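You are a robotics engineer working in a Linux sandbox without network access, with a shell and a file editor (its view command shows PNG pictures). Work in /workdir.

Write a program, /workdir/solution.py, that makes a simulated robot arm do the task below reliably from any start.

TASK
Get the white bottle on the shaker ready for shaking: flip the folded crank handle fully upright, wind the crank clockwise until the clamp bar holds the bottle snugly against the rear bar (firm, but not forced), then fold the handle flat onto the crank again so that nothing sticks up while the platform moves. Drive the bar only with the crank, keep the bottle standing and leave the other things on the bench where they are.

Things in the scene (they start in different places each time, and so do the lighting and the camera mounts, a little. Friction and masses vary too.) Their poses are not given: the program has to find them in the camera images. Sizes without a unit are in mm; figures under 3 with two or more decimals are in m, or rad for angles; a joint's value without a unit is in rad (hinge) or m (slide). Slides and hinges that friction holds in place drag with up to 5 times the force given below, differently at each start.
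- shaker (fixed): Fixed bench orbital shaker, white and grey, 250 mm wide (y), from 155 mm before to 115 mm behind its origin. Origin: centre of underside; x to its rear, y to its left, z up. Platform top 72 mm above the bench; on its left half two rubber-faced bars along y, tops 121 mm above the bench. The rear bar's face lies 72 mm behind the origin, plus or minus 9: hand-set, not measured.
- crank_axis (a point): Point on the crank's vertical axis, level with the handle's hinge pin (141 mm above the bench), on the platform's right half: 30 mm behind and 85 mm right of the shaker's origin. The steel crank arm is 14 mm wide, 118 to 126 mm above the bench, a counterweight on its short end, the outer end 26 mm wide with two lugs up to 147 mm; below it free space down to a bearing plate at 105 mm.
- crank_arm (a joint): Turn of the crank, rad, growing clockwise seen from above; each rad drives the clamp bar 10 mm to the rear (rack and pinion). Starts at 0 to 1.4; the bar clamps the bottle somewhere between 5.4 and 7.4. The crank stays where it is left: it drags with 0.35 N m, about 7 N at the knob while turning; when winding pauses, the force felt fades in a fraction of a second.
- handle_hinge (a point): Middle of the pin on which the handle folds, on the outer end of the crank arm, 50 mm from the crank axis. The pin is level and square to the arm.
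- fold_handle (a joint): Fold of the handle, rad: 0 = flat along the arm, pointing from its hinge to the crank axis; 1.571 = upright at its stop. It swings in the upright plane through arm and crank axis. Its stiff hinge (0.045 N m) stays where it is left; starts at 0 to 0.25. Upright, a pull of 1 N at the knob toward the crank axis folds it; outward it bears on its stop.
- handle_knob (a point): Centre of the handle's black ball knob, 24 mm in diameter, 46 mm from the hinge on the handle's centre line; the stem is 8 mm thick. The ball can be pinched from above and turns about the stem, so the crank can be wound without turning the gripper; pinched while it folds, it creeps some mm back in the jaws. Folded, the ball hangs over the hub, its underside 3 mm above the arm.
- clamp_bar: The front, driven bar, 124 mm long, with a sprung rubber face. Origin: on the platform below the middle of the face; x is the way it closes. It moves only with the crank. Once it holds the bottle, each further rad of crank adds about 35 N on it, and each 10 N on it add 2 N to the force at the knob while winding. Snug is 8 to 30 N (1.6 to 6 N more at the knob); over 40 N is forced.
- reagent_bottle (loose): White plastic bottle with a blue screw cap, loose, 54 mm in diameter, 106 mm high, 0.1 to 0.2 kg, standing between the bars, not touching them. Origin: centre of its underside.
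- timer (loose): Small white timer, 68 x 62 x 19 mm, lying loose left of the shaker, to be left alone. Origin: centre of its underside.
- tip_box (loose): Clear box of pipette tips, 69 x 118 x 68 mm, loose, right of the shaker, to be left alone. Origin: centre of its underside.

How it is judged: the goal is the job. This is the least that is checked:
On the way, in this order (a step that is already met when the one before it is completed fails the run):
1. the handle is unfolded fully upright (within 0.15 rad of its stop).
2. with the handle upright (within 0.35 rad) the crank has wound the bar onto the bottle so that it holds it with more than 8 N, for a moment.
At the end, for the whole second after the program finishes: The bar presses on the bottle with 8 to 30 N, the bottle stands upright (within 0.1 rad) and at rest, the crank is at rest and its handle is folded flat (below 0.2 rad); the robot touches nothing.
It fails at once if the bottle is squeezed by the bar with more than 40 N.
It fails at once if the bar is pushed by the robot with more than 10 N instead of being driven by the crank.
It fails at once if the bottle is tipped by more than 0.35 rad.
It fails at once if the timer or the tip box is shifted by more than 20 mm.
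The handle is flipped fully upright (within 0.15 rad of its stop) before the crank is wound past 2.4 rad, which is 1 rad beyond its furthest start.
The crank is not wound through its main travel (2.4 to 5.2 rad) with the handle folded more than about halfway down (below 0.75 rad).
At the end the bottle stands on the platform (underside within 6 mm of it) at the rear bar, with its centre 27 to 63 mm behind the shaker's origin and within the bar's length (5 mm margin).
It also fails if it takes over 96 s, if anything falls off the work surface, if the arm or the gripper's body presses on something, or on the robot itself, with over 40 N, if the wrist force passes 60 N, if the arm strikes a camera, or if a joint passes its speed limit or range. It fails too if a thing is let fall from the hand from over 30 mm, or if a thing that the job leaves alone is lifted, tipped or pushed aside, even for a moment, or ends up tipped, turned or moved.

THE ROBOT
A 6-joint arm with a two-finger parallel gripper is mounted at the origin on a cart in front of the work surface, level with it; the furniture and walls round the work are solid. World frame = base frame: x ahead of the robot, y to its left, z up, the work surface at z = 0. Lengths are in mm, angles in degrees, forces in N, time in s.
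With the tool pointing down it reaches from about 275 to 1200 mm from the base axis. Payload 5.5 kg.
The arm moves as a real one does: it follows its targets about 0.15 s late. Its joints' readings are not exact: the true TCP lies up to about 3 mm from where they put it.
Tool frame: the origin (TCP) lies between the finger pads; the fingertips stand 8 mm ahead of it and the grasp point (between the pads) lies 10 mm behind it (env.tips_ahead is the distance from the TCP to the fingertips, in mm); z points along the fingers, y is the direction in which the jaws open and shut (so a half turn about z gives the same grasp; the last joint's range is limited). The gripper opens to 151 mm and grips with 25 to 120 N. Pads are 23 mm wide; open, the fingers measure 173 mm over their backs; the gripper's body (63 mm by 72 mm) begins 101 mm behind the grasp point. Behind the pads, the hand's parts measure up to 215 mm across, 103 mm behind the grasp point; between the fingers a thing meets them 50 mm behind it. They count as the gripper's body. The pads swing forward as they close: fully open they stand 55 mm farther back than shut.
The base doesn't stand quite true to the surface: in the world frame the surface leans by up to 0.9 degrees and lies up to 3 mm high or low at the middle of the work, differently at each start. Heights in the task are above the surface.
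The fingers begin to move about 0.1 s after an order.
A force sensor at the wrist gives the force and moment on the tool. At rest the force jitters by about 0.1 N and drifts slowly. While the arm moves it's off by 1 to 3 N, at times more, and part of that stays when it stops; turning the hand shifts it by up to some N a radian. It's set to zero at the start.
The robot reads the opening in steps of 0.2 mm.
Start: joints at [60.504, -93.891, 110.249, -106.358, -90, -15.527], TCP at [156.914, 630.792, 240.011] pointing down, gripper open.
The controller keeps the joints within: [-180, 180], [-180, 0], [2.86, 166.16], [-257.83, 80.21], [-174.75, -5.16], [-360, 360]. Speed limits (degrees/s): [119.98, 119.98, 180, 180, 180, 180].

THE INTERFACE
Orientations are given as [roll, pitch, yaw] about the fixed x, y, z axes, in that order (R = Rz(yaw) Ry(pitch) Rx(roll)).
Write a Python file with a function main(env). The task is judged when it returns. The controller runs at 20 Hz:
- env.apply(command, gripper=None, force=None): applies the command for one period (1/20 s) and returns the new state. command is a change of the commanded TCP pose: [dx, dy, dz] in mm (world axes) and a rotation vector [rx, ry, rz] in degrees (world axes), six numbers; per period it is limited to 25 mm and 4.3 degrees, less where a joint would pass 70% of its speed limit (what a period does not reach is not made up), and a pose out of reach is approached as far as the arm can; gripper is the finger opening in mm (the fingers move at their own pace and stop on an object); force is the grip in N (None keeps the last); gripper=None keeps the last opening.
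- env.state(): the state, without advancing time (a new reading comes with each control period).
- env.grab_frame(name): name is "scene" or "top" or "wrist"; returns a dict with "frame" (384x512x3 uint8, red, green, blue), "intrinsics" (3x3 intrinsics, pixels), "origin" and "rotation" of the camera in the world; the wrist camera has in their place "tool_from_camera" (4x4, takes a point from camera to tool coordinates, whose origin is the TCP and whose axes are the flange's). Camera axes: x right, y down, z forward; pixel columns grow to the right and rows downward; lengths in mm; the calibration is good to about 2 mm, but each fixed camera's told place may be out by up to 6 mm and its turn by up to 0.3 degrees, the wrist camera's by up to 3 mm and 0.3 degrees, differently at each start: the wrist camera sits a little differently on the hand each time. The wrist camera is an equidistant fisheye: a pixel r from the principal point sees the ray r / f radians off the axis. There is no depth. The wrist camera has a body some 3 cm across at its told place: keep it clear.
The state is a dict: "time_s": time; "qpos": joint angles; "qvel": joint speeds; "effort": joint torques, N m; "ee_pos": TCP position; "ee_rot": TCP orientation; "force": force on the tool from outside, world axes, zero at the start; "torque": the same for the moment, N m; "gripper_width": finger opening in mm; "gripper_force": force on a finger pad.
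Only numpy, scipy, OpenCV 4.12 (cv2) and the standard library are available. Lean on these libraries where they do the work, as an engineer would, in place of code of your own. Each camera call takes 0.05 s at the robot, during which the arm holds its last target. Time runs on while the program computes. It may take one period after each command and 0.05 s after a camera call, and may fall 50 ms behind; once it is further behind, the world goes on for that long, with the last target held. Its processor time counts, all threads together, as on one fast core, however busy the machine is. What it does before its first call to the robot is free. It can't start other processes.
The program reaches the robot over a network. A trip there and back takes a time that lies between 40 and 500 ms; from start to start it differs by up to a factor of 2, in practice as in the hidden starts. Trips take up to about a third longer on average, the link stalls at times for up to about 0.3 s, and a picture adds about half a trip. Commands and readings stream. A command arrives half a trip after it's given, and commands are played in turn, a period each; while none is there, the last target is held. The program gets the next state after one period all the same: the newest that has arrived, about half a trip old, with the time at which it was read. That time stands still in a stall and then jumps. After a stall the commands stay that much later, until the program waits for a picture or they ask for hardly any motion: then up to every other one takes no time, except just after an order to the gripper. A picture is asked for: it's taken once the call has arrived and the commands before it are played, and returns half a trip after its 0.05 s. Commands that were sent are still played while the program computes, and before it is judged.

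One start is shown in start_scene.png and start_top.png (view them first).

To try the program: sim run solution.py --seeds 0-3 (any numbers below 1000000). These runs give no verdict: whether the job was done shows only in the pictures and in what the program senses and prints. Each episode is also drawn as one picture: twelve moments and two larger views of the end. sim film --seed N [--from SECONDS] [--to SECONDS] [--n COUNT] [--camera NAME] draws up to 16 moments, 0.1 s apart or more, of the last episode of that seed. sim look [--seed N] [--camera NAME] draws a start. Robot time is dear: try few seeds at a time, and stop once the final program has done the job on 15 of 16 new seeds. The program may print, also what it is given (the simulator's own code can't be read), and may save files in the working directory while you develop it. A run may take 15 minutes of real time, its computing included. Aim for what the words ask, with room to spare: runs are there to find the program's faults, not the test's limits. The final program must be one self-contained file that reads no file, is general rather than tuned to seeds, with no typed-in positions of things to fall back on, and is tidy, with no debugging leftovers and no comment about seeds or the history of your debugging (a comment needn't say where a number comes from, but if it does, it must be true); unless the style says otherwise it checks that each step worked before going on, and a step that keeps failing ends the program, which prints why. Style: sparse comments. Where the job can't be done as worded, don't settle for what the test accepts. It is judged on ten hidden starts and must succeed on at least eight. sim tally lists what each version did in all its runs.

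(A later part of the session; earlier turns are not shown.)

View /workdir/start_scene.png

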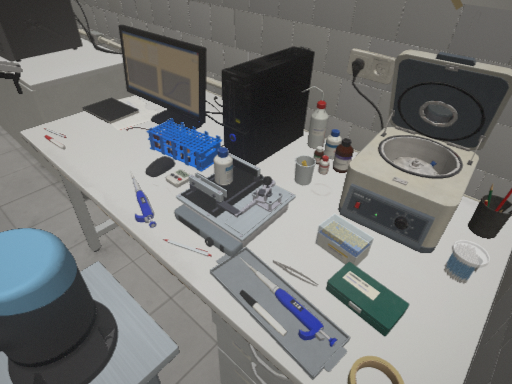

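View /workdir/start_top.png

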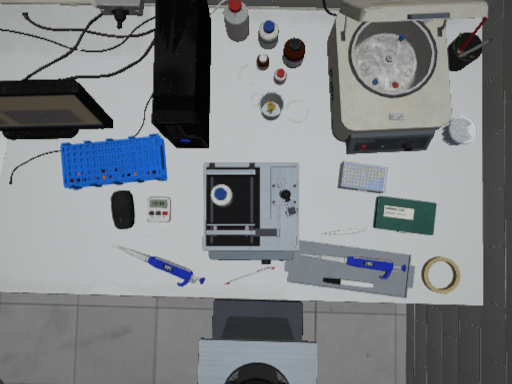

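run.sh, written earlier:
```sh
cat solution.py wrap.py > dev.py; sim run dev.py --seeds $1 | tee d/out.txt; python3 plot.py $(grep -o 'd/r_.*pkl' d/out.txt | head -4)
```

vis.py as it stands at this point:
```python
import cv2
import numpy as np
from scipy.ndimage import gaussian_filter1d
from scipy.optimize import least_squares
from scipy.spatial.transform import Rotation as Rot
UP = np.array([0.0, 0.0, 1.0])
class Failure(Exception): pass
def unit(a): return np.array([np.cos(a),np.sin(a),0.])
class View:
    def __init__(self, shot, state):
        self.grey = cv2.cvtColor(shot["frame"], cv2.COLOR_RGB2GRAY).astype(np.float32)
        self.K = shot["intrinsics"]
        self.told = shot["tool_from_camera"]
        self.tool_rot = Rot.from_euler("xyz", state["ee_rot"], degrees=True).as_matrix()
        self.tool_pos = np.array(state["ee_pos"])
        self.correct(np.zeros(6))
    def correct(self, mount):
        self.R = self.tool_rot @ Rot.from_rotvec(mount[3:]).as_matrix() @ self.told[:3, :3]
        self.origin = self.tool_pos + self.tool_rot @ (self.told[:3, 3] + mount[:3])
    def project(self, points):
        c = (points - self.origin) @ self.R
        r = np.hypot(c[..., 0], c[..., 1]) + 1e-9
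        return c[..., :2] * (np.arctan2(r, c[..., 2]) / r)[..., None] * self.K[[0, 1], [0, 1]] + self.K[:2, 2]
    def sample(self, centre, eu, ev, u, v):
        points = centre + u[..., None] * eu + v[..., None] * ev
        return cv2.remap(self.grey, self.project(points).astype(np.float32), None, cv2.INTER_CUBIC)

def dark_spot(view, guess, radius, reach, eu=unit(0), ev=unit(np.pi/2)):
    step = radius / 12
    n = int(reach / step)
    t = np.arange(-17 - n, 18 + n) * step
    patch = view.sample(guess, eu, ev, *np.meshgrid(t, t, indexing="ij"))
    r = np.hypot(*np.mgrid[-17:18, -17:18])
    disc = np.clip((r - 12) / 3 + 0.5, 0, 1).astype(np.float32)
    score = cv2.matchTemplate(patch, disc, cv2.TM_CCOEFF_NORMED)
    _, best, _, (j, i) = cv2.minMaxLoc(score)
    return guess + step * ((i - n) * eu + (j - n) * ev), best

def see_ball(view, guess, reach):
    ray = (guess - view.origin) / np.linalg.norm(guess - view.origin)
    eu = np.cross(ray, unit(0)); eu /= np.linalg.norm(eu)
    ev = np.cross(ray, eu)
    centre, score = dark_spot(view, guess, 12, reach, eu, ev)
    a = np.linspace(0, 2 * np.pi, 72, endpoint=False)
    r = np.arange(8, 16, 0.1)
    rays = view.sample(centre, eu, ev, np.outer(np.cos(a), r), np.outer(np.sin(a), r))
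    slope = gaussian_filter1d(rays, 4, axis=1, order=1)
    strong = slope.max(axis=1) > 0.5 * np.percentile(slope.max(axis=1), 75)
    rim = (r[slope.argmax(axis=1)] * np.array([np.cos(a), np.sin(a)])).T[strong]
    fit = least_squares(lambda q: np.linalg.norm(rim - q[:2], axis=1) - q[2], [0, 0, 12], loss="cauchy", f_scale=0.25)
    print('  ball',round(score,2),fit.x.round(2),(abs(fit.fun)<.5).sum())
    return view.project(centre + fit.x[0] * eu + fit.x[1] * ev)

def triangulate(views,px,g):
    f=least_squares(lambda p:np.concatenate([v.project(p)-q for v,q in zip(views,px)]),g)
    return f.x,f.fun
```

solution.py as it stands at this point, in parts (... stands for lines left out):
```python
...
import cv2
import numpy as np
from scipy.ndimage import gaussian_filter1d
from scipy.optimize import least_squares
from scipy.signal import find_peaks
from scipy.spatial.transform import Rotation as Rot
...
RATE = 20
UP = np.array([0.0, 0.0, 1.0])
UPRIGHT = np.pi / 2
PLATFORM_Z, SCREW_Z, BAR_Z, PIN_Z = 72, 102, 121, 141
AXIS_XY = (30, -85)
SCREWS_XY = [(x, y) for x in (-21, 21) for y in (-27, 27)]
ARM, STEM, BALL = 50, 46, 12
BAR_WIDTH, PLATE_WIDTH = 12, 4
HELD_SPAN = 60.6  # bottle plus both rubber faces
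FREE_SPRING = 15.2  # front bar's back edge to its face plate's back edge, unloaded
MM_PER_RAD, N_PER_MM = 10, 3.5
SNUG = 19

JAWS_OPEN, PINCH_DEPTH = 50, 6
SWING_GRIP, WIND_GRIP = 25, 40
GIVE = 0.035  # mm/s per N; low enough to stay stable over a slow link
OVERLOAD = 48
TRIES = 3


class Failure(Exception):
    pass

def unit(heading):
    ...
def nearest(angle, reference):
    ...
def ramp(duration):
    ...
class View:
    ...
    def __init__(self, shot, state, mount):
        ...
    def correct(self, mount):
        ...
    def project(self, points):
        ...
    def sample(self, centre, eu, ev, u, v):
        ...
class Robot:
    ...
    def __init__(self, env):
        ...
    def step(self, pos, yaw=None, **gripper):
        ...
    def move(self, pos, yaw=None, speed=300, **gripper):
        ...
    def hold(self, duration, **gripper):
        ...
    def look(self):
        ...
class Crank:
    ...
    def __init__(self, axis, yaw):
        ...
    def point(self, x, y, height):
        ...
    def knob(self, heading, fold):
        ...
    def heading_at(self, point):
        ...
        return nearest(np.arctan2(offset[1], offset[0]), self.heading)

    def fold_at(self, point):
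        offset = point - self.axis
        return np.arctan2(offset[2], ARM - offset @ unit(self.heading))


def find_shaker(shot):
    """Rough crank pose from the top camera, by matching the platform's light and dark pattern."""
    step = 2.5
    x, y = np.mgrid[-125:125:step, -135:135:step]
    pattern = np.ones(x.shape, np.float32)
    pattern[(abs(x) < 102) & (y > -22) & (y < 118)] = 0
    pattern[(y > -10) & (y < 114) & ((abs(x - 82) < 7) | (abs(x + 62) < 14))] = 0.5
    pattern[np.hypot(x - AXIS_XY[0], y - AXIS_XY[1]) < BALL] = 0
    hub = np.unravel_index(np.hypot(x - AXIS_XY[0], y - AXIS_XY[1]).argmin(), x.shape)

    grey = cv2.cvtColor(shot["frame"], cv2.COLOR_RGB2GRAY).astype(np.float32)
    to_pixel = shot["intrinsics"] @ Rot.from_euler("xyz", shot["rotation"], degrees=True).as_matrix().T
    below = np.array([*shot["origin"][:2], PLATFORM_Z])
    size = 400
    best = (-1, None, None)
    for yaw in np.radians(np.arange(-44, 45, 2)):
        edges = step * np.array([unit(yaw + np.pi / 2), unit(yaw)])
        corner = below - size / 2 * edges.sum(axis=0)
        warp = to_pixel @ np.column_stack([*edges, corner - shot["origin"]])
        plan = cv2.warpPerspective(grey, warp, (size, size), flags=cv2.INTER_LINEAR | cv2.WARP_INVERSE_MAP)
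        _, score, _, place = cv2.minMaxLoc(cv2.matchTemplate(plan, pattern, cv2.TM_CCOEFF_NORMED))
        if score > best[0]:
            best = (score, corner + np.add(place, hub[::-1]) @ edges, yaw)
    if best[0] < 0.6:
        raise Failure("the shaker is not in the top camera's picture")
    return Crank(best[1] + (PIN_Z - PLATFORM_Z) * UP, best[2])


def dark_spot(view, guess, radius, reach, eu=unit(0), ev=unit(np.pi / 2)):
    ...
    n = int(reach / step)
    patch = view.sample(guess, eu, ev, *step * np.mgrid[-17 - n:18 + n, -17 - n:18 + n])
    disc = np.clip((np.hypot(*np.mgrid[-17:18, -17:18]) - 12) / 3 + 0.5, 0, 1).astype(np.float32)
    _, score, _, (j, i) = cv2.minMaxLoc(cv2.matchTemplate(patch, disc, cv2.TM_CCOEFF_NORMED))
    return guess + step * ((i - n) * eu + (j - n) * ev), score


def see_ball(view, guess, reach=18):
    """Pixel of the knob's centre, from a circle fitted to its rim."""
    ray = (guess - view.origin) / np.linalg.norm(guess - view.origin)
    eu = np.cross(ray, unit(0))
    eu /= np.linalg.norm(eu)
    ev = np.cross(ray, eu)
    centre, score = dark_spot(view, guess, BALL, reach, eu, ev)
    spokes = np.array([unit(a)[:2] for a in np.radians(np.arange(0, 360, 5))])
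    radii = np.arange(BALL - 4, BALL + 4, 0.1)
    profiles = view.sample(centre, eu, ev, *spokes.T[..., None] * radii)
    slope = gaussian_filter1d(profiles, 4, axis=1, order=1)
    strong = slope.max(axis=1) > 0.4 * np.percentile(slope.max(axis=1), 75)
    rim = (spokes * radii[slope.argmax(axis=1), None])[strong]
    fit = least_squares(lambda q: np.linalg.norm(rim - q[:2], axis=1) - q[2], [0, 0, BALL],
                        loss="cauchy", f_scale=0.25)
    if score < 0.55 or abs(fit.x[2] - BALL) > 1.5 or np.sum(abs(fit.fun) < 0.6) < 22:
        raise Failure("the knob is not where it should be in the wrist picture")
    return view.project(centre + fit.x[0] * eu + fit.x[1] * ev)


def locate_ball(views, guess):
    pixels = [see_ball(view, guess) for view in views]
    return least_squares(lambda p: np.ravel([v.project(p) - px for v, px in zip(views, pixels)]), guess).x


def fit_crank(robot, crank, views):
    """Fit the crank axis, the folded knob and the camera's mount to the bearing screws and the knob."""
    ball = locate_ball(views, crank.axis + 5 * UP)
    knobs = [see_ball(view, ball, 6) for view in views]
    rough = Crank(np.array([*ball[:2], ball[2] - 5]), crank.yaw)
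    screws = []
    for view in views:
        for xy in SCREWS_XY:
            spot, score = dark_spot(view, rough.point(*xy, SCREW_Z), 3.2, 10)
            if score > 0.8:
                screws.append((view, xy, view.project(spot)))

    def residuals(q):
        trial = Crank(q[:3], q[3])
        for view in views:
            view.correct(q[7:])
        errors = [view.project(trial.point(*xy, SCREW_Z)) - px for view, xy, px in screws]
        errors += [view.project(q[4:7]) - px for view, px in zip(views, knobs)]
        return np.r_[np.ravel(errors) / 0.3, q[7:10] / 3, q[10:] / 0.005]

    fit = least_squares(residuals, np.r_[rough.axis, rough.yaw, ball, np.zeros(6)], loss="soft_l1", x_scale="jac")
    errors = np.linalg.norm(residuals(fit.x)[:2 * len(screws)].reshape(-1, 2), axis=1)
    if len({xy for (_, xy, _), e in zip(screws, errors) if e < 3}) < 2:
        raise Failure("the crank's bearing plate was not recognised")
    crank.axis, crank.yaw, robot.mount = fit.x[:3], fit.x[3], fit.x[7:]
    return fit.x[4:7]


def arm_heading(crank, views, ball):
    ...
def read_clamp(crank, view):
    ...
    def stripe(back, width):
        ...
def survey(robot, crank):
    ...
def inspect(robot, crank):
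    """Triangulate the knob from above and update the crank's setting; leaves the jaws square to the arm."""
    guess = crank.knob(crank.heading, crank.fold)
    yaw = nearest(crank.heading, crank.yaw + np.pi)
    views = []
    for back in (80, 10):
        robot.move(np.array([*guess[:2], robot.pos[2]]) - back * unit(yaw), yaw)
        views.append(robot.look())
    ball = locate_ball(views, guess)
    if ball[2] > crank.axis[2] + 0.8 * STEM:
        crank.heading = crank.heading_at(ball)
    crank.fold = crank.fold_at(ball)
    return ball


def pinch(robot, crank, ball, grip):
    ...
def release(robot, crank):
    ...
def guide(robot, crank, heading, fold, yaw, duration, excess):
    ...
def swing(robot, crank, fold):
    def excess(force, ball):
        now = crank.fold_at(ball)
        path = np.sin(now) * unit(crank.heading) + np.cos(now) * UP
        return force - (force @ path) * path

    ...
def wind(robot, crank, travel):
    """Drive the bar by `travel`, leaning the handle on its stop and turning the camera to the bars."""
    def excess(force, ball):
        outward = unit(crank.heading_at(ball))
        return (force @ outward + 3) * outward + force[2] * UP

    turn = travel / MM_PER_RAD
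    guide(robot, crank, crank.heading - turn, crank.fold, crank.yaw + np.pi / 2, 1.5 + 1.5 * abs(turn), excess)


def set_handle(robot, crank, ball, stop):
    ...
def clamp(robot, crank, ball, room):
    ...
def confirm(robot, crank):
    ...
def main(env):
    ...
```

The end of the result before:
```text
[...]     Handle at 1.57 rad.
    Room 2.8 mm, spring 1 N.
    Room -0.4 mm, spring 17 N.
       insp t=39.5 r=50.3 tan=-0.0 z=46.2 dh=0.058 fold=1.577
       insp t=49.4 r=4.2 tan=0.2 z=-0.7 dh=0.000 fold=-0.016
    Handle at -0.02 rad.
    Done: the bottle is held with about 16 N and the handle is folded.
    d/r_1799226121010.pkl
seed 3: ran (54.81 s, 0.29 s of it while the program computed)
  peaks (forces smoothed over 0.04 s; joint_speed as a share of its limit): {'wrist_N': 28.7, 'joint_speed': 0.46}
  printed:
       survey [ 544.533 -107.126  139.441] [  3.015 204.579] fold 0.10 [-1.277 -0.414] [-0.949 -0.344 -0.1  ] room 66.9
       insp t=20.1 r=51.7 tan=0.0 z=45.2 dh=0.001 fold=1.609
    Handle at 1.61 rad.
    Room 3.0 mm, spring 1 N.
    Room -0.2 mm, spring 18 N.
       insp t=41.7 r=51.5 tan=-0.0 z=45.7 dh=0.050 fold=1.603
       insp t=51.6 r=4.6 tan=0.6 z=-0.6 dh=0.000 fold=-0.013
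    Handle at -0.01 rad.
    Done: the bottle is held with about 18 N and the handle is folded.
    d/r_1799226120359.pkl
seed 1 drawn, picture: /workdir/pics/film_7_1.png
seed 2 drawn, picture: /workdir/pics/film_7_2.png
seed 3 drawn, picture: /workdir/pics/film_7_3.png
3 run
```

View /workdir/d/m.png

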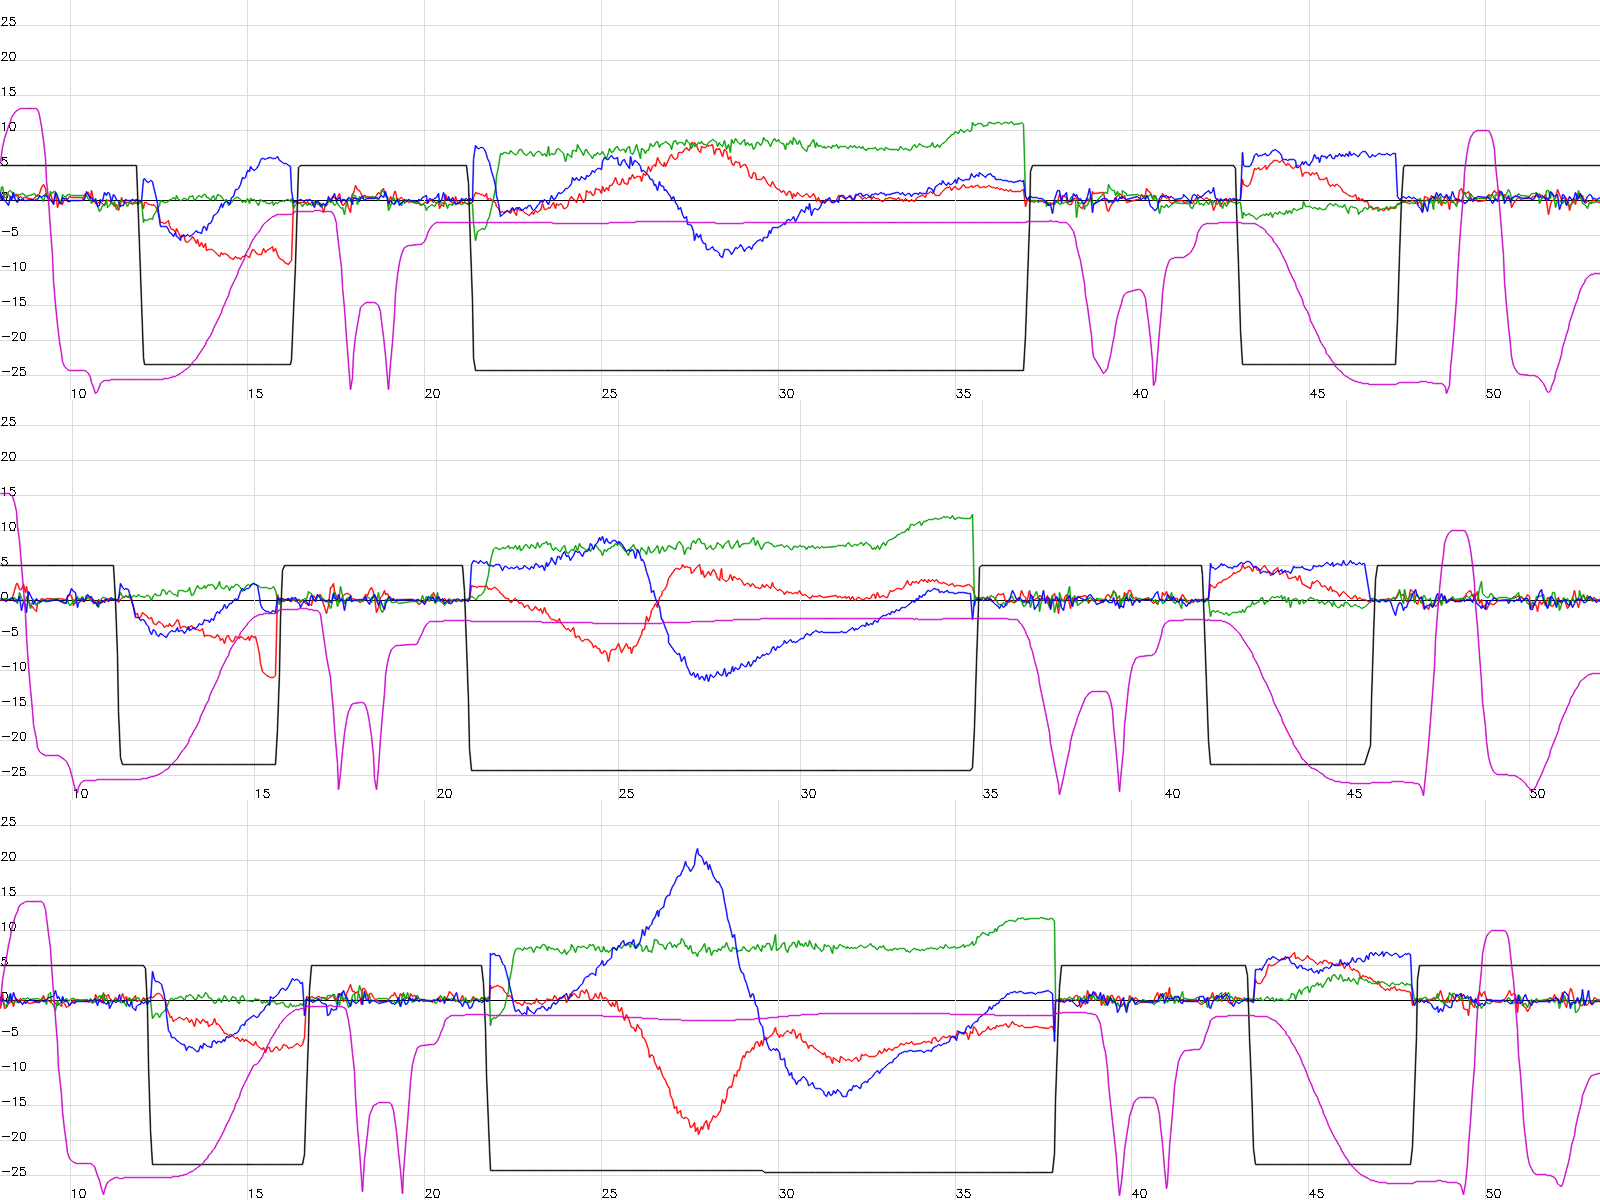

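```bash
cd /workdir; python3 - <<'E'
s=open('solution.py').read()
s=s.replace("GIVE = 0.035  # mm/s per N; low enough to stay stable over a slow link\nOVERLOAD = 48","GIVE = 0.06  # mm/s per N of unwanted force\nSWING_PUSH, OVERLOAD = 15, 48")
s=s.replace("force - (force @ path) * path","force - np.clip(force @ path, -SWING_PUSH, SWING_PUSH) * path")
s=s.replace("1.5 + 1.5 * abs(turn)","1.2 + 2.2 * abs(turn)")
open('solution.py','w').write(s)
E
sh run.sh 10-13
```

View /workdir/d/m.png

```text
seed 10: ran (55.51 s, 0.21 s of it while the program computed)
  peaks (forces smoothed over 0.04 s; joint_speed as a share of its limit): {'wrist_N': 14.16, 'joint_speed': 0.45}
  printed:
       survey [ 567.71  -116.42   139.897] [-12.165 137.316] fold 0.20 [1.39  1.672] [ 0.171 -0.365  0.08 ] room 49.5
       insp t=18.8 r=49.6 tan=0.0 z=46.8 dh=0.005 fold=1.561
    Handle at 1.56 rad.
    Room 3.1 mm, spring 2 N.
    Room -0.8 mm, spring 16 N.
       insp t=41.8 r=49.3 tan=0.0 z=47.5 dh=0.072 fold=1.555
       insp t=51.7 r=3.8 tan=0.3 z=1.3 dh=0.000 fold=0.029
    Handle at 0.03 rad.
    Done: the bottle is held with about 14 N and the handle is folded.
    d/r_1799226336807.pkl
seed 11: ran (56.77 s, 0.3 s of it while the program computed)
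  peaks (forces smoothed over 0.04 s; joint_speed as a share of its limit): {'wrist_N': 12.35, 'joint_speed': 0.48}
  printed:
       survey [518.459 -84.152 137.931] [-16.204 164.116] fold 0.09 [ 1.018 -1.334] [-0.595  0.141 -0.054] room 63.6
       insp t=19.2 r=50.8 tan=0.0 z=45.2 dh=0.011 fold=1.587
    Handle at 1.59 rad.
    Room 3.2 mm, spring 2 N.
    Room -0.4 mm, spring 18 N.
       insp t=44.2 r=50.6 tan=-0.0 z=44.4 dh=0.055 fold=1.583
       insp t=54.1 r=4.1 tan=0.4 z=-1.1 dh=0.000 fold=-0.025
    Handle at -0.02 rad.
    Done: the bottle is held with about 16 N and the handle is folded.
    d/r_1799226330169.pkl
seed 12: stopped at 3.24 s: the arm or the gripper's body pressed on something with over 40 N (gripper body on slim_pc_c6) (3.24 s, 0.12 s of it while the program computed)
  peaks (forces smoothed over 0.04 s; joint_speed as a share of its limit): {'wrist_N': 37.18, 'joint_speed': 0.31}
  printed:
    d/r_1799226193487.pkl
seed 13: ran (55.17 s, 0.26 s of it while the program computed)
  peaks (forces smoothed over 0.04 s; joint_speed as a share of its limit): {'wrist_N': 13.89, 'joint_speed': 0.46}
  printed:
       survey [569.365 -44.004 141.861] [ -8.202 135.188] fold 0.07 [-1.254 -1.501] [ 0.015 -0.302  0.019] room 58.0
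       insp t=18.8 r=49.5 tan=0.0 z=45.7 dh=0.003 fold=1.560
    Handle at 1.56 rad.
    Room 2.7 mm, spring 1 N.
    Room -0.7 mm, spring 16 N.
       insp t=42.5 r=49.2 tan=-0.0 z=45.5 dh=0.056 fold=1.554
       insp t=52.4 r=3.6 tan=0.1 z=-0.2 dh=0.000 fold=-0.005
    Handle at -0.01 rad.
    Done: the bottle is held with about 16 N and the handle is folded.
    d/r_1799226335476.pkl
seed 10 drawn, picture: /workdir/pics/film_11_10.png
seed 11 drawn, picture: /workdir/pics/film_11_11.png
seed 12 drawn, picture: /workdir/pics/film_11_12.png
seed 13 drawn, picture: /workdir/pics/film_11_13.png
4 run
```

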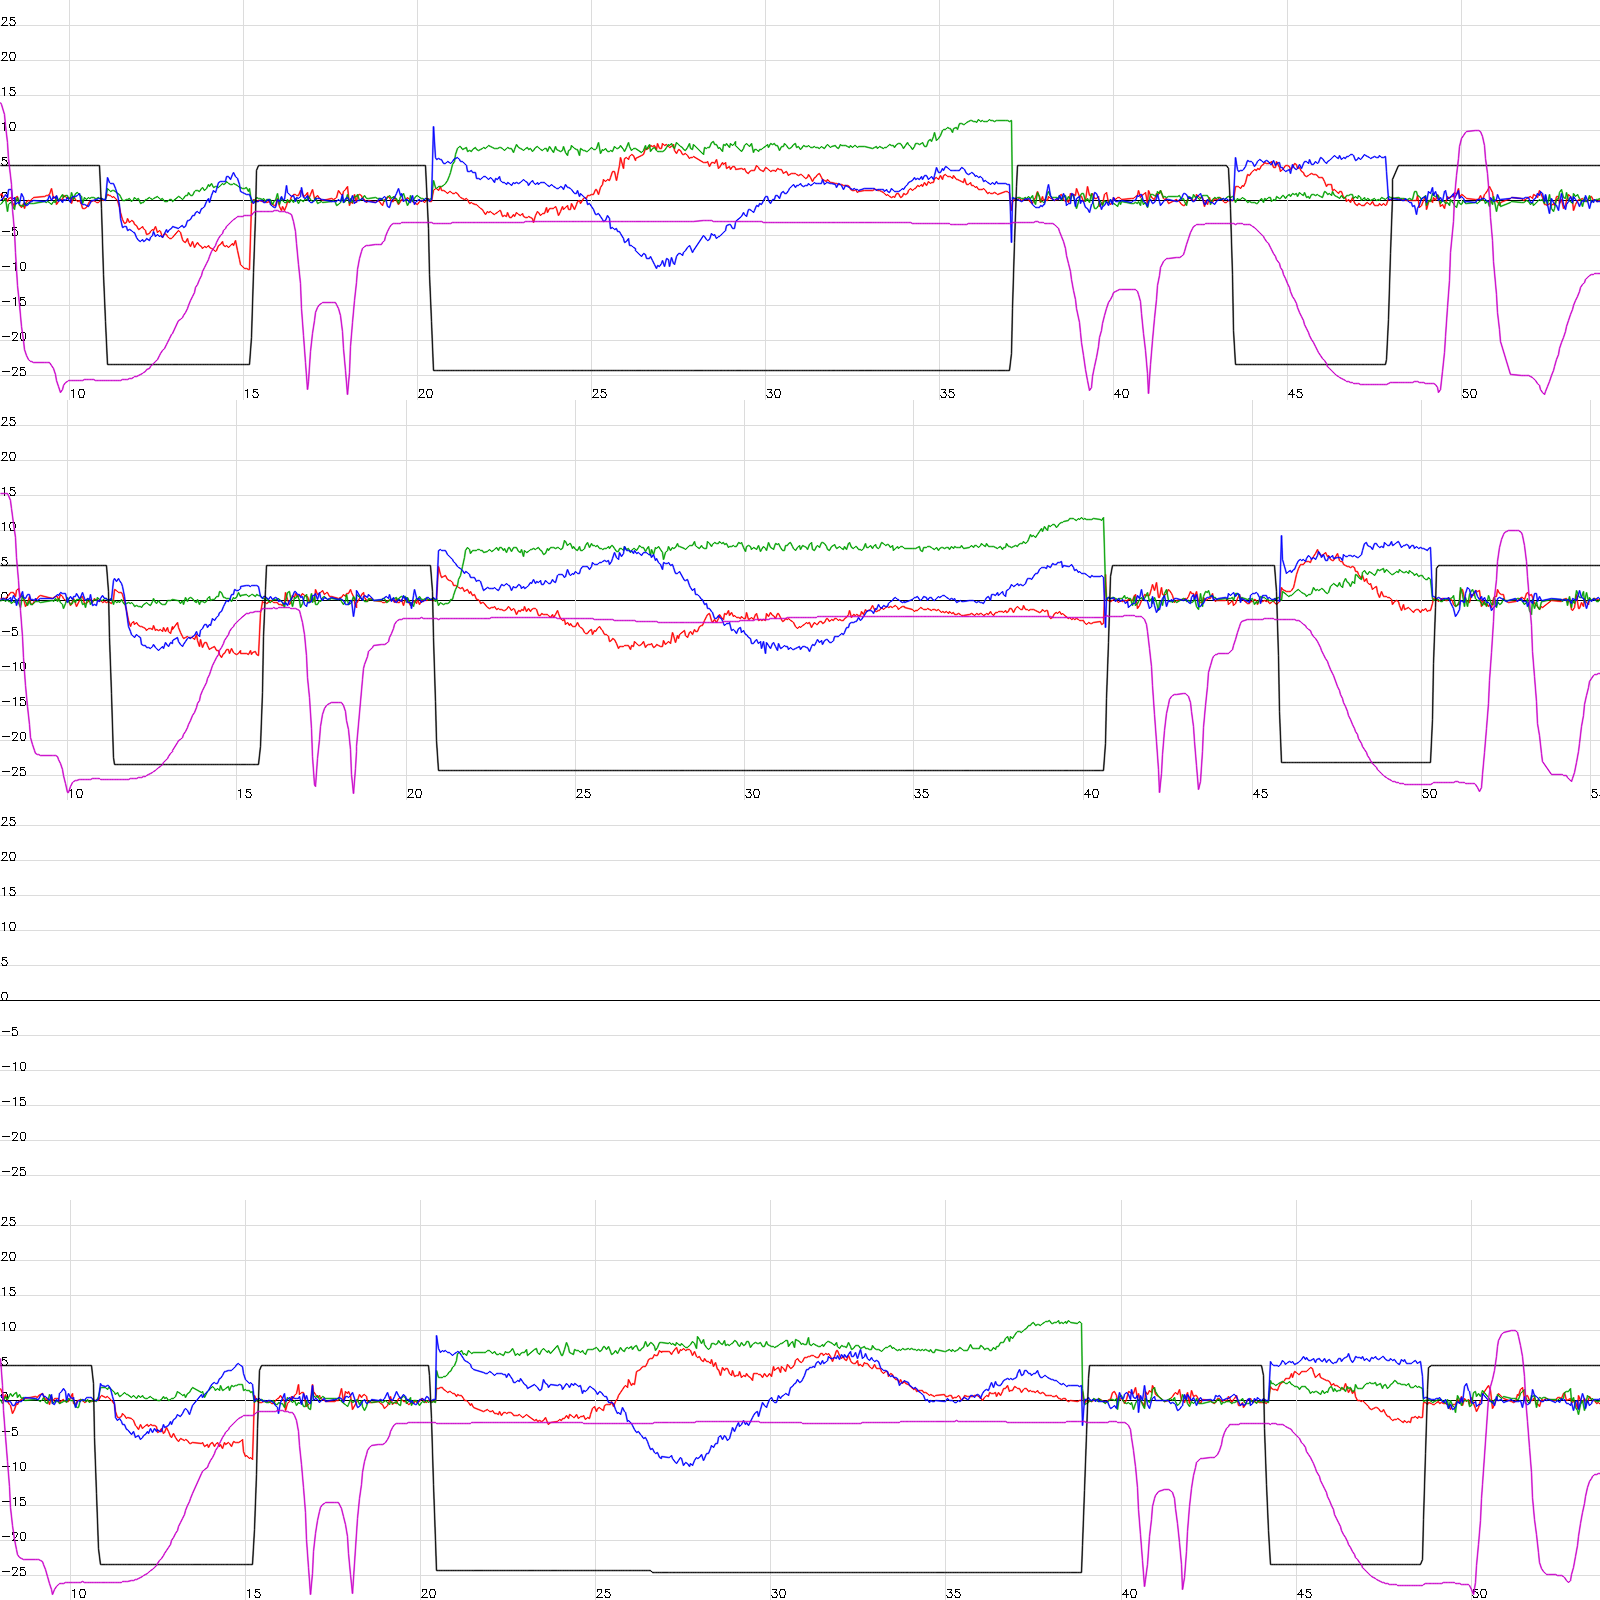

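```bash
cd /workdir; python3 -c "
import pickle,numpy as np,cv2
log,pics,c=pickle.load(open('d/r_1799226193487.pkl','rb'))
print(c, log[-1][0], log[-1][1]['ee_pos'])
cv2.imwrite('d/z.png',cv2.resize(pics[0][0]['frame'][...,::-1],None,fx=2,fy=2))"
```

View /workdir/d/z.png

```text
{'axis': array([794.82488126,  89.72425918, 141.        ]), 'yaw': np.float64(0.03490658503988659), 'heading': np.float64(3.1764992386296798), 'fold': 0.0} [697.6346306  196.9823794  259.82294352] [597.00817829 278.66489417 267.62708912]
```

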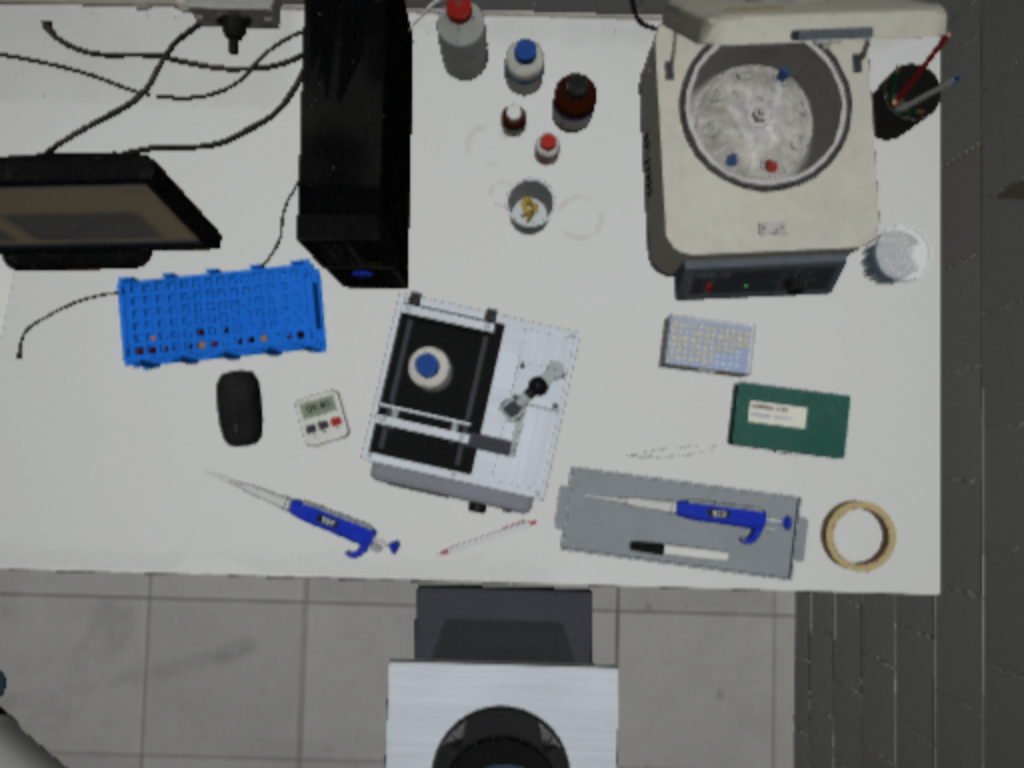

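```bash
cd /workdir; python3 - <<'E'
s=open('solution.py').read()
a=s.index('def find_shaker'); b=s.index('def see_ball')
s=s[:a]+'''def disc_pattern(radius):
    n = round(1.4 * radius)
    return np.clip((np.hypot(*np.mgrid[-n:n + 1, -n:n + 1]) - radius) * 4 / radius + 0.5, 0, 1).astype(np.float32)


def find_shaker(shot):
    """Rough crank pose from the top camera: a dark mat with a blue cap over it and a black knob beside it."""
    step, size = 2.5, 400
    x, y = np.mgrid[-125:125:step, -135:135:step]
    platform = np.ones(x.shape, np.float32)
    platform[(abs(x) < 102) & (y > -22) & (y < 118)] = 0
    platform[(y > -10) & (y < 114) & ((abs(x - 82) < 10) | (abs(x + 55) < 20))] = 0.5
    platform[np.hypot(x - 15, y - 60) < 35] = 0.5
    hub = np.argwhere((x == AXIS_XY[0]) & (y == AXIS_XY[1]))[0]
    middle = np.argwhere((x == 15) & (y == 60))[0]

    frame = shot["frame"].astype(np.float32)
    grey = cv2.cvtColor(frame, cv2.COLOR_RGB2GRAY)
    blue = (frame[..., 2] > 1.4 * frame[..., 0] + 15).astype(np.float32)
    disc = disc_pattern(BALL / step)
    knobs = cv2.matchTemplate(cv2.copyMakeBorder(grey, *[len(disc) // 2] * 4, cv2.BORDER_REPLICATE),
                              disc, cv2.TM_CCOEFF_NORMED)
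    layers = np.dstack([grey, cv2.dilate(knobs, np.ones((11, 11))), cv2.dilate(blue, np.ones((31, 31)))])

    to_pixel = shot["intrinsics"] @ Rot.from_euler("xyz", shot["rotation"], degrees=True).as_matrix().T
    below = np.array([*shot["origin"][:2], PLATFORM_Z])
    best = (-1, None, None)
    for yaw in np.radians(np.arange(-44, 45, 2)):
        edges = step * np.array([unit(yaw + np.pi / 2), unit(yaw)])
        corner = below - size / 2 * edges.sum(axis=0)
        warp = to_pixel @ np.column_stack([*edges, corner - shot["origin"]])
        plan, knob, cap = cv2.split(
            cv2.warpPerspective(layers, warp, (size, size), flags=cv2.INTER_LINEAR | cv2.WARP_INVERSE_MAP))
        match = cv2.matchTemplate(plan, platform, cv2.TM_CCOEFF_NORMED)
        rows, cols = match.shape
        match *= knob[hub[0]:, hub[1]:][:rows, :cols] > 0.6
        match *= cap[middle[0]:, middle[1]:][:rows, :cols]
        _, score, _, place = cv2.minMaxLoc(match)
        if score > best[0]:
            best = (score, corner + np.add(place, hub[::-1]) @ edges, yaw)
    if best[0] < 0.65:
        raise Failure("the shaker is not in the top camera's picture")
    return Crank(best[1] + (PIN_Z - PLATFORM_Z) * UP, best[2])


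def dark_spot(view, guess, radius, reach, eu=unit(0), ev=unit(np.pi / 2)):
    """Best match of a dark disc near a guess, in the plane of eu and ev, and its score."""
    disc, step = disc_pattern(12), radius / 12
    n = int(reach / step)
    half = n + len(disc) // 2
    patch = view.sample(guess, eu, ev, *step * np.mgrid[-half:half + 1, -half:half + 1])
    _, score, _, (j, i) = cv2.minMaxLoc(cv2.matchTemplate(patch, disc, cv2.TM_CCOEFF_NORMED))
    return guess + step * ((i - n) * eu + (j - n) * ev), score


'''+s[b:]
open('solution.py','w').write(s)
E
mkdir -p tops; for i in $(seq 200 239); do f=$(sim look --seed $i --camera top | grep -o '/work.*png'); cp $f tops/$i.png; done
cat > t3.py <<'E'
import glob,pickle,cv2,numpy as np,time
src=open('solution.py').read().replace("        if score > best[0]:","        ALL.append((score,corner + np.add(place, hub[::-1]) @ edges,knob[hub[0]+place[1],hub[1]+place[0]]));m2=match.copy();cv2.circle(m2,place,24,0,-1);_,s2,_,p2=cv2.minMaxLoc(m2);ALL.append((s2,corner + np.add(p2, hub[::-1]) @ edges,0))\n        if score > best[0]:")
ALL=[];exec(src)
shots=[]
for fn in sorted(glob.glob('d/r_*')):
    log,pics,c=pickle.load(open(fn,'rb')); shots.append((fn,pics[0][0],c))
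for fn in sorted(glob.glob('tops/*')): shots.append((fn,dict(shots[0][1],frame=cv2.imread(fn)[...,::-1].copy()),None))
for fn,s,c in shots:
    ALL.clear();t=time.process_time()
    try:k=find_shaker(s)
    except Failure as e: print(fn,e,max(a[0] for a in ALL));continue
    b=max(ALL,key=lambda a:a[0]); o=max(a[0] for a in ALL if np.linalg.norm(a[1]-b[1])>80)
    print(fn,k.axis.round(),round(np.degrees(k.yaw)),'score %.2f knob %.2f other %.2f t %.2f'%(b[0],b[2],o,time.process_time()-t), '' if c is None else ((k.axis-c['axis']).round(),round(np.degrees(k.yaw-c['yaw']),1)))
E
python3 t3.py
```

```text
d/r_1799225790594.pkl [ 548. -114.  141.] -16 score 0.79 knob 0.85 other 0.37 t 0.75 (array([ 5., -3.,  0.]), np.float64(0.8))
d/r_1799226120359.pkl [ 546. -113.  141.] 4 score 0.79 knob 0.84 other 0.50 t 0.76 (array([ 1., -6.,  2.]), np.float64(1.0))
d/r_1799226121010.pkl [ 533. -108.  141.] -14 score 0.82 knob 0.87 other 0.47 t 0.82 (array([ 4., -1.,  2.]), np.float64(0.1))
d/r_1799226127615.pkl [582. -13. 141.] 16 score 0.79 knob 0.85 other 0.49 t 0.69 (array([-3.,  5.,  1.]), np.float64(0.3))
d/r_1799226193487.pkl [536. -32. 141.] -10 score 0.79 knob 0.88 other 0.50 t 0.78 (array([-259., -121.,    0.]), np.float64(-12.0))
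d/r_1799226330169.pkl [508. -88. 141.] -16 score 0.76 knob 0.88 other 0.47 t 0.73 (array([-11.,  -4.,   3.]), np.float64(0.2))
d/r_1799226335476.pkl [579. -42. 141.] -8 score 0.75 knob 0.86 other 0.49 t 0.70 (array([10.,  2., -1.]), np.float64(0.2))
d/r_1799226336807.pkl [ 569. -116.  141.] -12 score 0.81 knob 0.86 other 0.38 t 0.70 (array([1., 0., 1.]), np.float64(0.2))
tops/200.png [542. -45. 141.] -12 score 0.81 knob 0.88 other 0.50 t 0.75 
tops/201.png [583. -51. 141.] 2 score 0.76 knob 0.90 other 0.48 t 0.71 
tops/202.png [570. -51. 141.] 6 score 0.83 knob 0.86 other 0.48 t 0.72 
tops/203.png [581. -79. 141.] -8 score 0.77 knob 0.90 other 0.48 t 0.71 
tops/204.png [559. -32. 141.] -10 score 0.78 knob 0.88 other 0.50 t 0.75 
tops/205.png [ 592. -114.  141.] -10 score 0.82 knob 0.88 other 0.48 t 0.76 
tops/206.png [570. -63. 141.] -6 score 0.79 knob 0.87 other 0.49 t 0.70 
tops/207.png [559. -75. 141.] 4 score 0.79 knob 0.89 other 0.53 t 0.78 
tops/208.png [615. -50. 141.] 2 score 0.80 knob 0.86 other 0.48 t 0.78 
tops/209.png [513. -75. 141.] -16 score 0.83 knob 0.84 other 0.46 t 0.69 
tops/210.png [605. -24. 141.] 6 score 0.79 knob 0.88 other 0.50 t 0.73 
tops/211.png [572. -71. 141.] 6 score 0.82 knob 0.89 other 0.50 t 0.73 
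tops/212.png [ 608. -102.  141.] 10 score 0.82 knob 0.84 other 0.50 t 0.57 
tops/213.png [580. -64. 141.] -4 score 0.80 knob 0.84 other 0.49 t 0.77 
tops/214.png [560. -79. 141.] 16 score 0.79 knob 0.83 other 0.45 t 0.81 
tops/215.png [629. -93. 141.] 12 score 0.77 knob 0.84 other 0.51 t 0.89 
tops/216.png [610. -60. 141.] 2 score 0.79 knob 0.88 other 0.46 t 0.79 
tops/217.png [613. -24. 141.] 6 score 0.75 knob 0.85 other 0.49 t 0.67 
tops/218.png [613. -51. 141.] 6 score 0.79 knob 0.86 other 0.49 t 0.87 
tops/219.png [617. -61. 141.] 18 score 0.77 knob 0.83 other 0.50 t 0.81 
tops/220.png [609. -94. 141.] 16 score 0.76 knob 0.81 other 0.52 t 0.86 
tops/221.png [578. -71. 141.] 8 score 0.81 knob 0.87 other 0.50 t 0.79 
tops/222.png [584. -25. 141.] 14 score 0.79 knob 0.87 other 0.47 t 0.78 
tops/223.png [570. -88. 141.] -6 score 0.81 knob 0.87 other 0.50 t 0.87 
tops/224.png [ 543. -114.  141.] -12 score 0.80 knob 0.83 other 0.49 t 0.76 
tops/225.png [555. -82. 141.] -10 score 0.80 knob 0.89 other 0.50 t 0.74 
tops/226.png [603. -58. 141.] 10 score 0.79 knob 0.89 other 0.49 t 0.61 
tops/227.png [553. -51. 141.] -2 score 0.82 knob 0.85 other 0.51 t 0.88 
tops/228.png [571. -93. 141.] -8 score 0.81 knob 0.84 other 0.50 t 0.89 
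tops/229.png [579. -31. 141.] -6 score 0.79 knob 0.88 other 0.46 t 0.91 
tops/230.png [577. -45. 141.] 18 score 0.80 knob 0.89 other 0.46 t 0.91 
tops/231.png [554. -19. 141.] -2 score 0.77 knob 0.86 other 0.50 t 0.89 
tops/232.png [559. -56. 141.] -8 score 0.82 knob 0.90 other 0.50 t 0.94 
tops/233.png [550. -78. 141.] 0 score 0.81 knob 0.86 other 0.50 t 0.84 
tops/234.png [575. -68. 141.] -6 score 0.81 knob 0.85 other 0.49 t 0.84 
tops/235.png [ 540. -102.  141.] -14 score 0.80 knob 0.89 other 0.30 t 0.59 
tops/236.png [589. -83. 141.] 10 score 0.81 knob 0.88 other 0.51 t 0.55 
tops/237.png [570. -86. 141.] 10 score 0.81 knob 0.84 other 0.46 t 0.55 
tops/238.png [557.  -3. 141.] 4 score 0.78 knob 0.89 other 0.49 t 0.53 
tops/239.png [538. -86. 141.] -4 score 0.76 knob 0.89 other 0.49 t 0.52
```

```bash
cd /workdir; cat > t4.py <<'E'
import pickle,glob,cv2,numpy as np
from scipy.spatial.transform import Rotation as Ro
o=pickle.load(open(glob.glob('d/p0*')[0],'rb'))
out=[]
for n,(y0,x0) in (('top',(20,290)),('scene',(90,320))):
    f=o[n];im=cv2.resize(f['frame'][y0:y0+170,x0:x0+170,::-1],None,fx=5,fy=5,interpolation=cv2.INTER_CUBIC)
    R=Ro.from_euler('xyz',f['rotation'],degrees=True).as_matrix()
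    def pr(P):
        p=(np.array(P,float)-f['origin'])@R@f['intrinsics'].T; return ((p[...,:2]/p[...,2:]-[x0,y0]+.5)*5).astype(np.int32)
    for z,col in((0,(0,0,255)),(150,(0,200,0)),(200,(255,0,0))):
        cv2.polylines(im,[pr([[950,-180,z],[680,-180,z],[680,-420,z]])],False,col,1)
    out.append(im)
cv2.imwrite('d/z.png',np.hstack(out))
E
python3 t4.py
```

View /workdir/d/z.png

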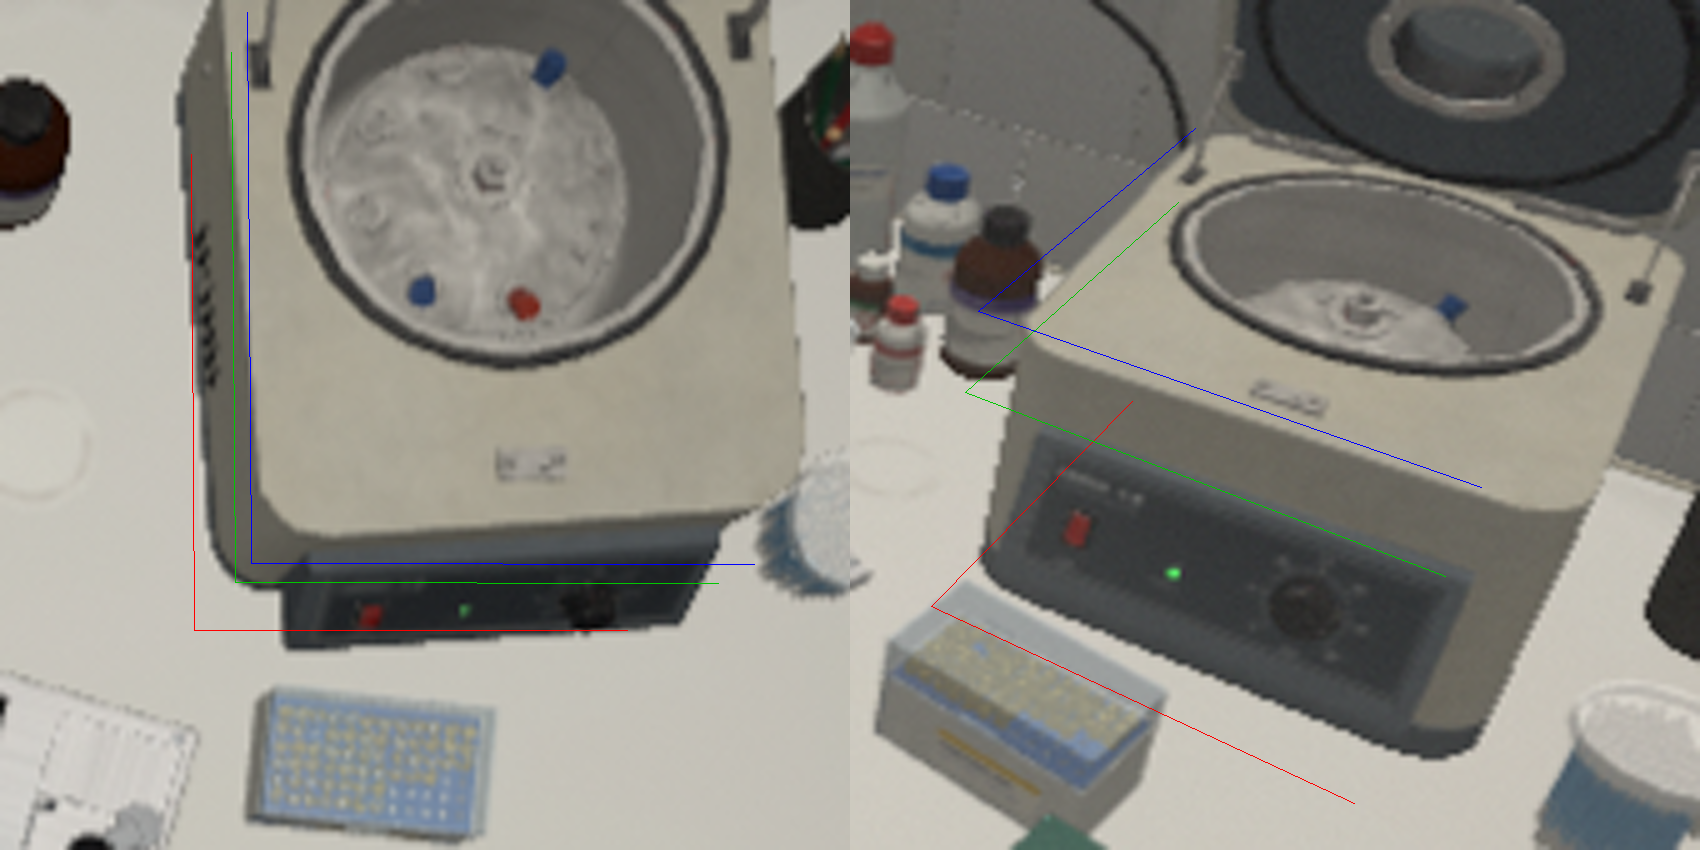

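```bash
cd /workdir; python3 - <<'E'
s=open('solution.py').read()
s=s.replace("def see_ball(view, guess, reach=18):","def see_ball(view, guess, reach):")
s=s.replace("def locate_ball(views, guess):\n    pixels = [see_ball(view, guess) for","def locate_ball(views, guess, reach):\n    pixels = [see_ball(view, guess, reach) for")
s=s.replace("locate_ball(views, crank.axis + 5 * UP)","locate_ball(views, crank.axis + 5 * UP, 26)").replace("locate_ball(views, guess)\n","locate_ball(views, guess, 18)\n")
s=s.replace("SNUG = 19","SNUG = 20")
open('solution.py','w').write(s)
E
sh run.sh 12,215,219,224 | grep -v drawn
```

```text
seed 12: ran (55.88 s, 0.5 s of it while the program computed)
  peaks (forces smoothed over 0.04 s; joint_speed as a share of its limit): {'wrist_N': 16.06, 'joint_speed': 0.44}
  printed:
       survey [531.997 -33.486 144.155] [-11.211 145.654] fold -0.00 [-1.603  0.181] [-0.562  0.257  0.001] room 59.0
       insp t=19.1 r=51.3 tan=0.0 z=45.4 dh=0.007 fold=1.599
    Handle at 1.60 rad.
    Room 3.2 mm, spring 1 N.
    Room -0.7 mm, spring 17 N.
       insp t=43.2 r=51.2 tan=0.0 z=45.0 dh=0.038 fold=1.598
       insp t=53.1 r=4.3 tan=0.3 z=-1.0 dh=0.000 fold=-0.022
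    Handle at -0.02 rad.
    Done: the bottle is held with about 18 N and the handle is folded.
    d/r_1799226848289.pkl
seed 215: ran (60.32 s, 0.42 s of it while the program computed)
  peaks (forces smoothed over 0.04 s; joint_speed as a share of its limit): {'wrist_N': 12.13, 'joint_speed': 0.43}
  printed:
       survey [ 601.428 -120.601  139.609] [ 12.281 187.406] fold 0.08 [-0.946 -0.323] [0.272 0.175 0.026] room 66.2
       insp t=20.0 r=49.4 tan=0.0 z=47.1 dh=-0.001 fold=1.559
    Handle at 1.56 rad.
    Room 2.7 mm, spring 2 N.
    Room -1.0 mm, spring 15 N.
    Room -1.1 mm, spring 20 N.
       insp t=47.8 r=50.1 tan=-0.0 z=46.5 dh=0.049 fold=1.572
       insp t=57.6 r=4.1 tan=-0.1 z=0.1 dh=0.000 fold=0.002
    Handle at 0.00 rad.
    Done: the bottle is held with about 20 N and the handle is folded.
    d/r_1799226862660.pkl
seed 219: ran (58.51 s, 0.52 s of it while the program computed)
  peaks (forces smoothed over 0.04 s; joint_speed as a share of its limit): {'wrist_N': 12.05, 'joint_speed': 0.42}
  printed:
       survey [595.324 -90.405 139.656] [ 16.878 193.416] fold 0.11 [-1.017 -1.029] [-0.25  -0.355 -0.045] room 64.7
       insp t=19.9 r=50.9 tan=-0.0 z=46.1 dh=0.012 fold=1.589
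    Handle at 1.59 rad.
    Room 2.7 mm, spring 1 N.
    Room -0.9 mm, spring 17 N.
       insp t=45.6 r=50.6 tan=0.0 z=46.6 dh=0.059 fold=1.584
       insp t=55.4 r=4.4 tan=0.3 z=0.5 dh=0.000 fold=0.011
    Handle at 0.01 rad.
    Done: the bottle is held with about 17 N and the handle is folded.
    d/r_1799226846424.pkl
seed 224: ran (61.78 s, 0.47 s of it while the program computed)
  peaks (forces smoothed over 0.04 s; joint_speed as a share of its limit): {'wrist_N': 12.74, 'joint_speed': 0.46}
  printed:
       survey [ 545.132 -111.219  140.779] [-13.346 199.679] fold 0.07 [ 0.474 -1.685] [0.217 0.026 0.015] room 58.6
       insp t=20.5 r=49.4 tan=0.0 z=46.6 dh=0.001 fold=1.558
    Handle at 1.56 rad.
    Room 3.0 mm, spring 2 N.
    Room -1.2 mm, spring 15 N.
    Room -1.3 mm, spring 19 N.
       insp t=48.1 r=49.3 tan=-0.0 z=46.8 dh=0.063 fold=1.556
       insp t=58.0 r=3.8 tan=-0.1 z=-0.4 dh=0.000 fold=-0.008
    Handle at -0.01 rad.
    Done: the bottle is held with about 20 N and the handle is folded.
    d/r_1799226869354.pkl
4 run
```

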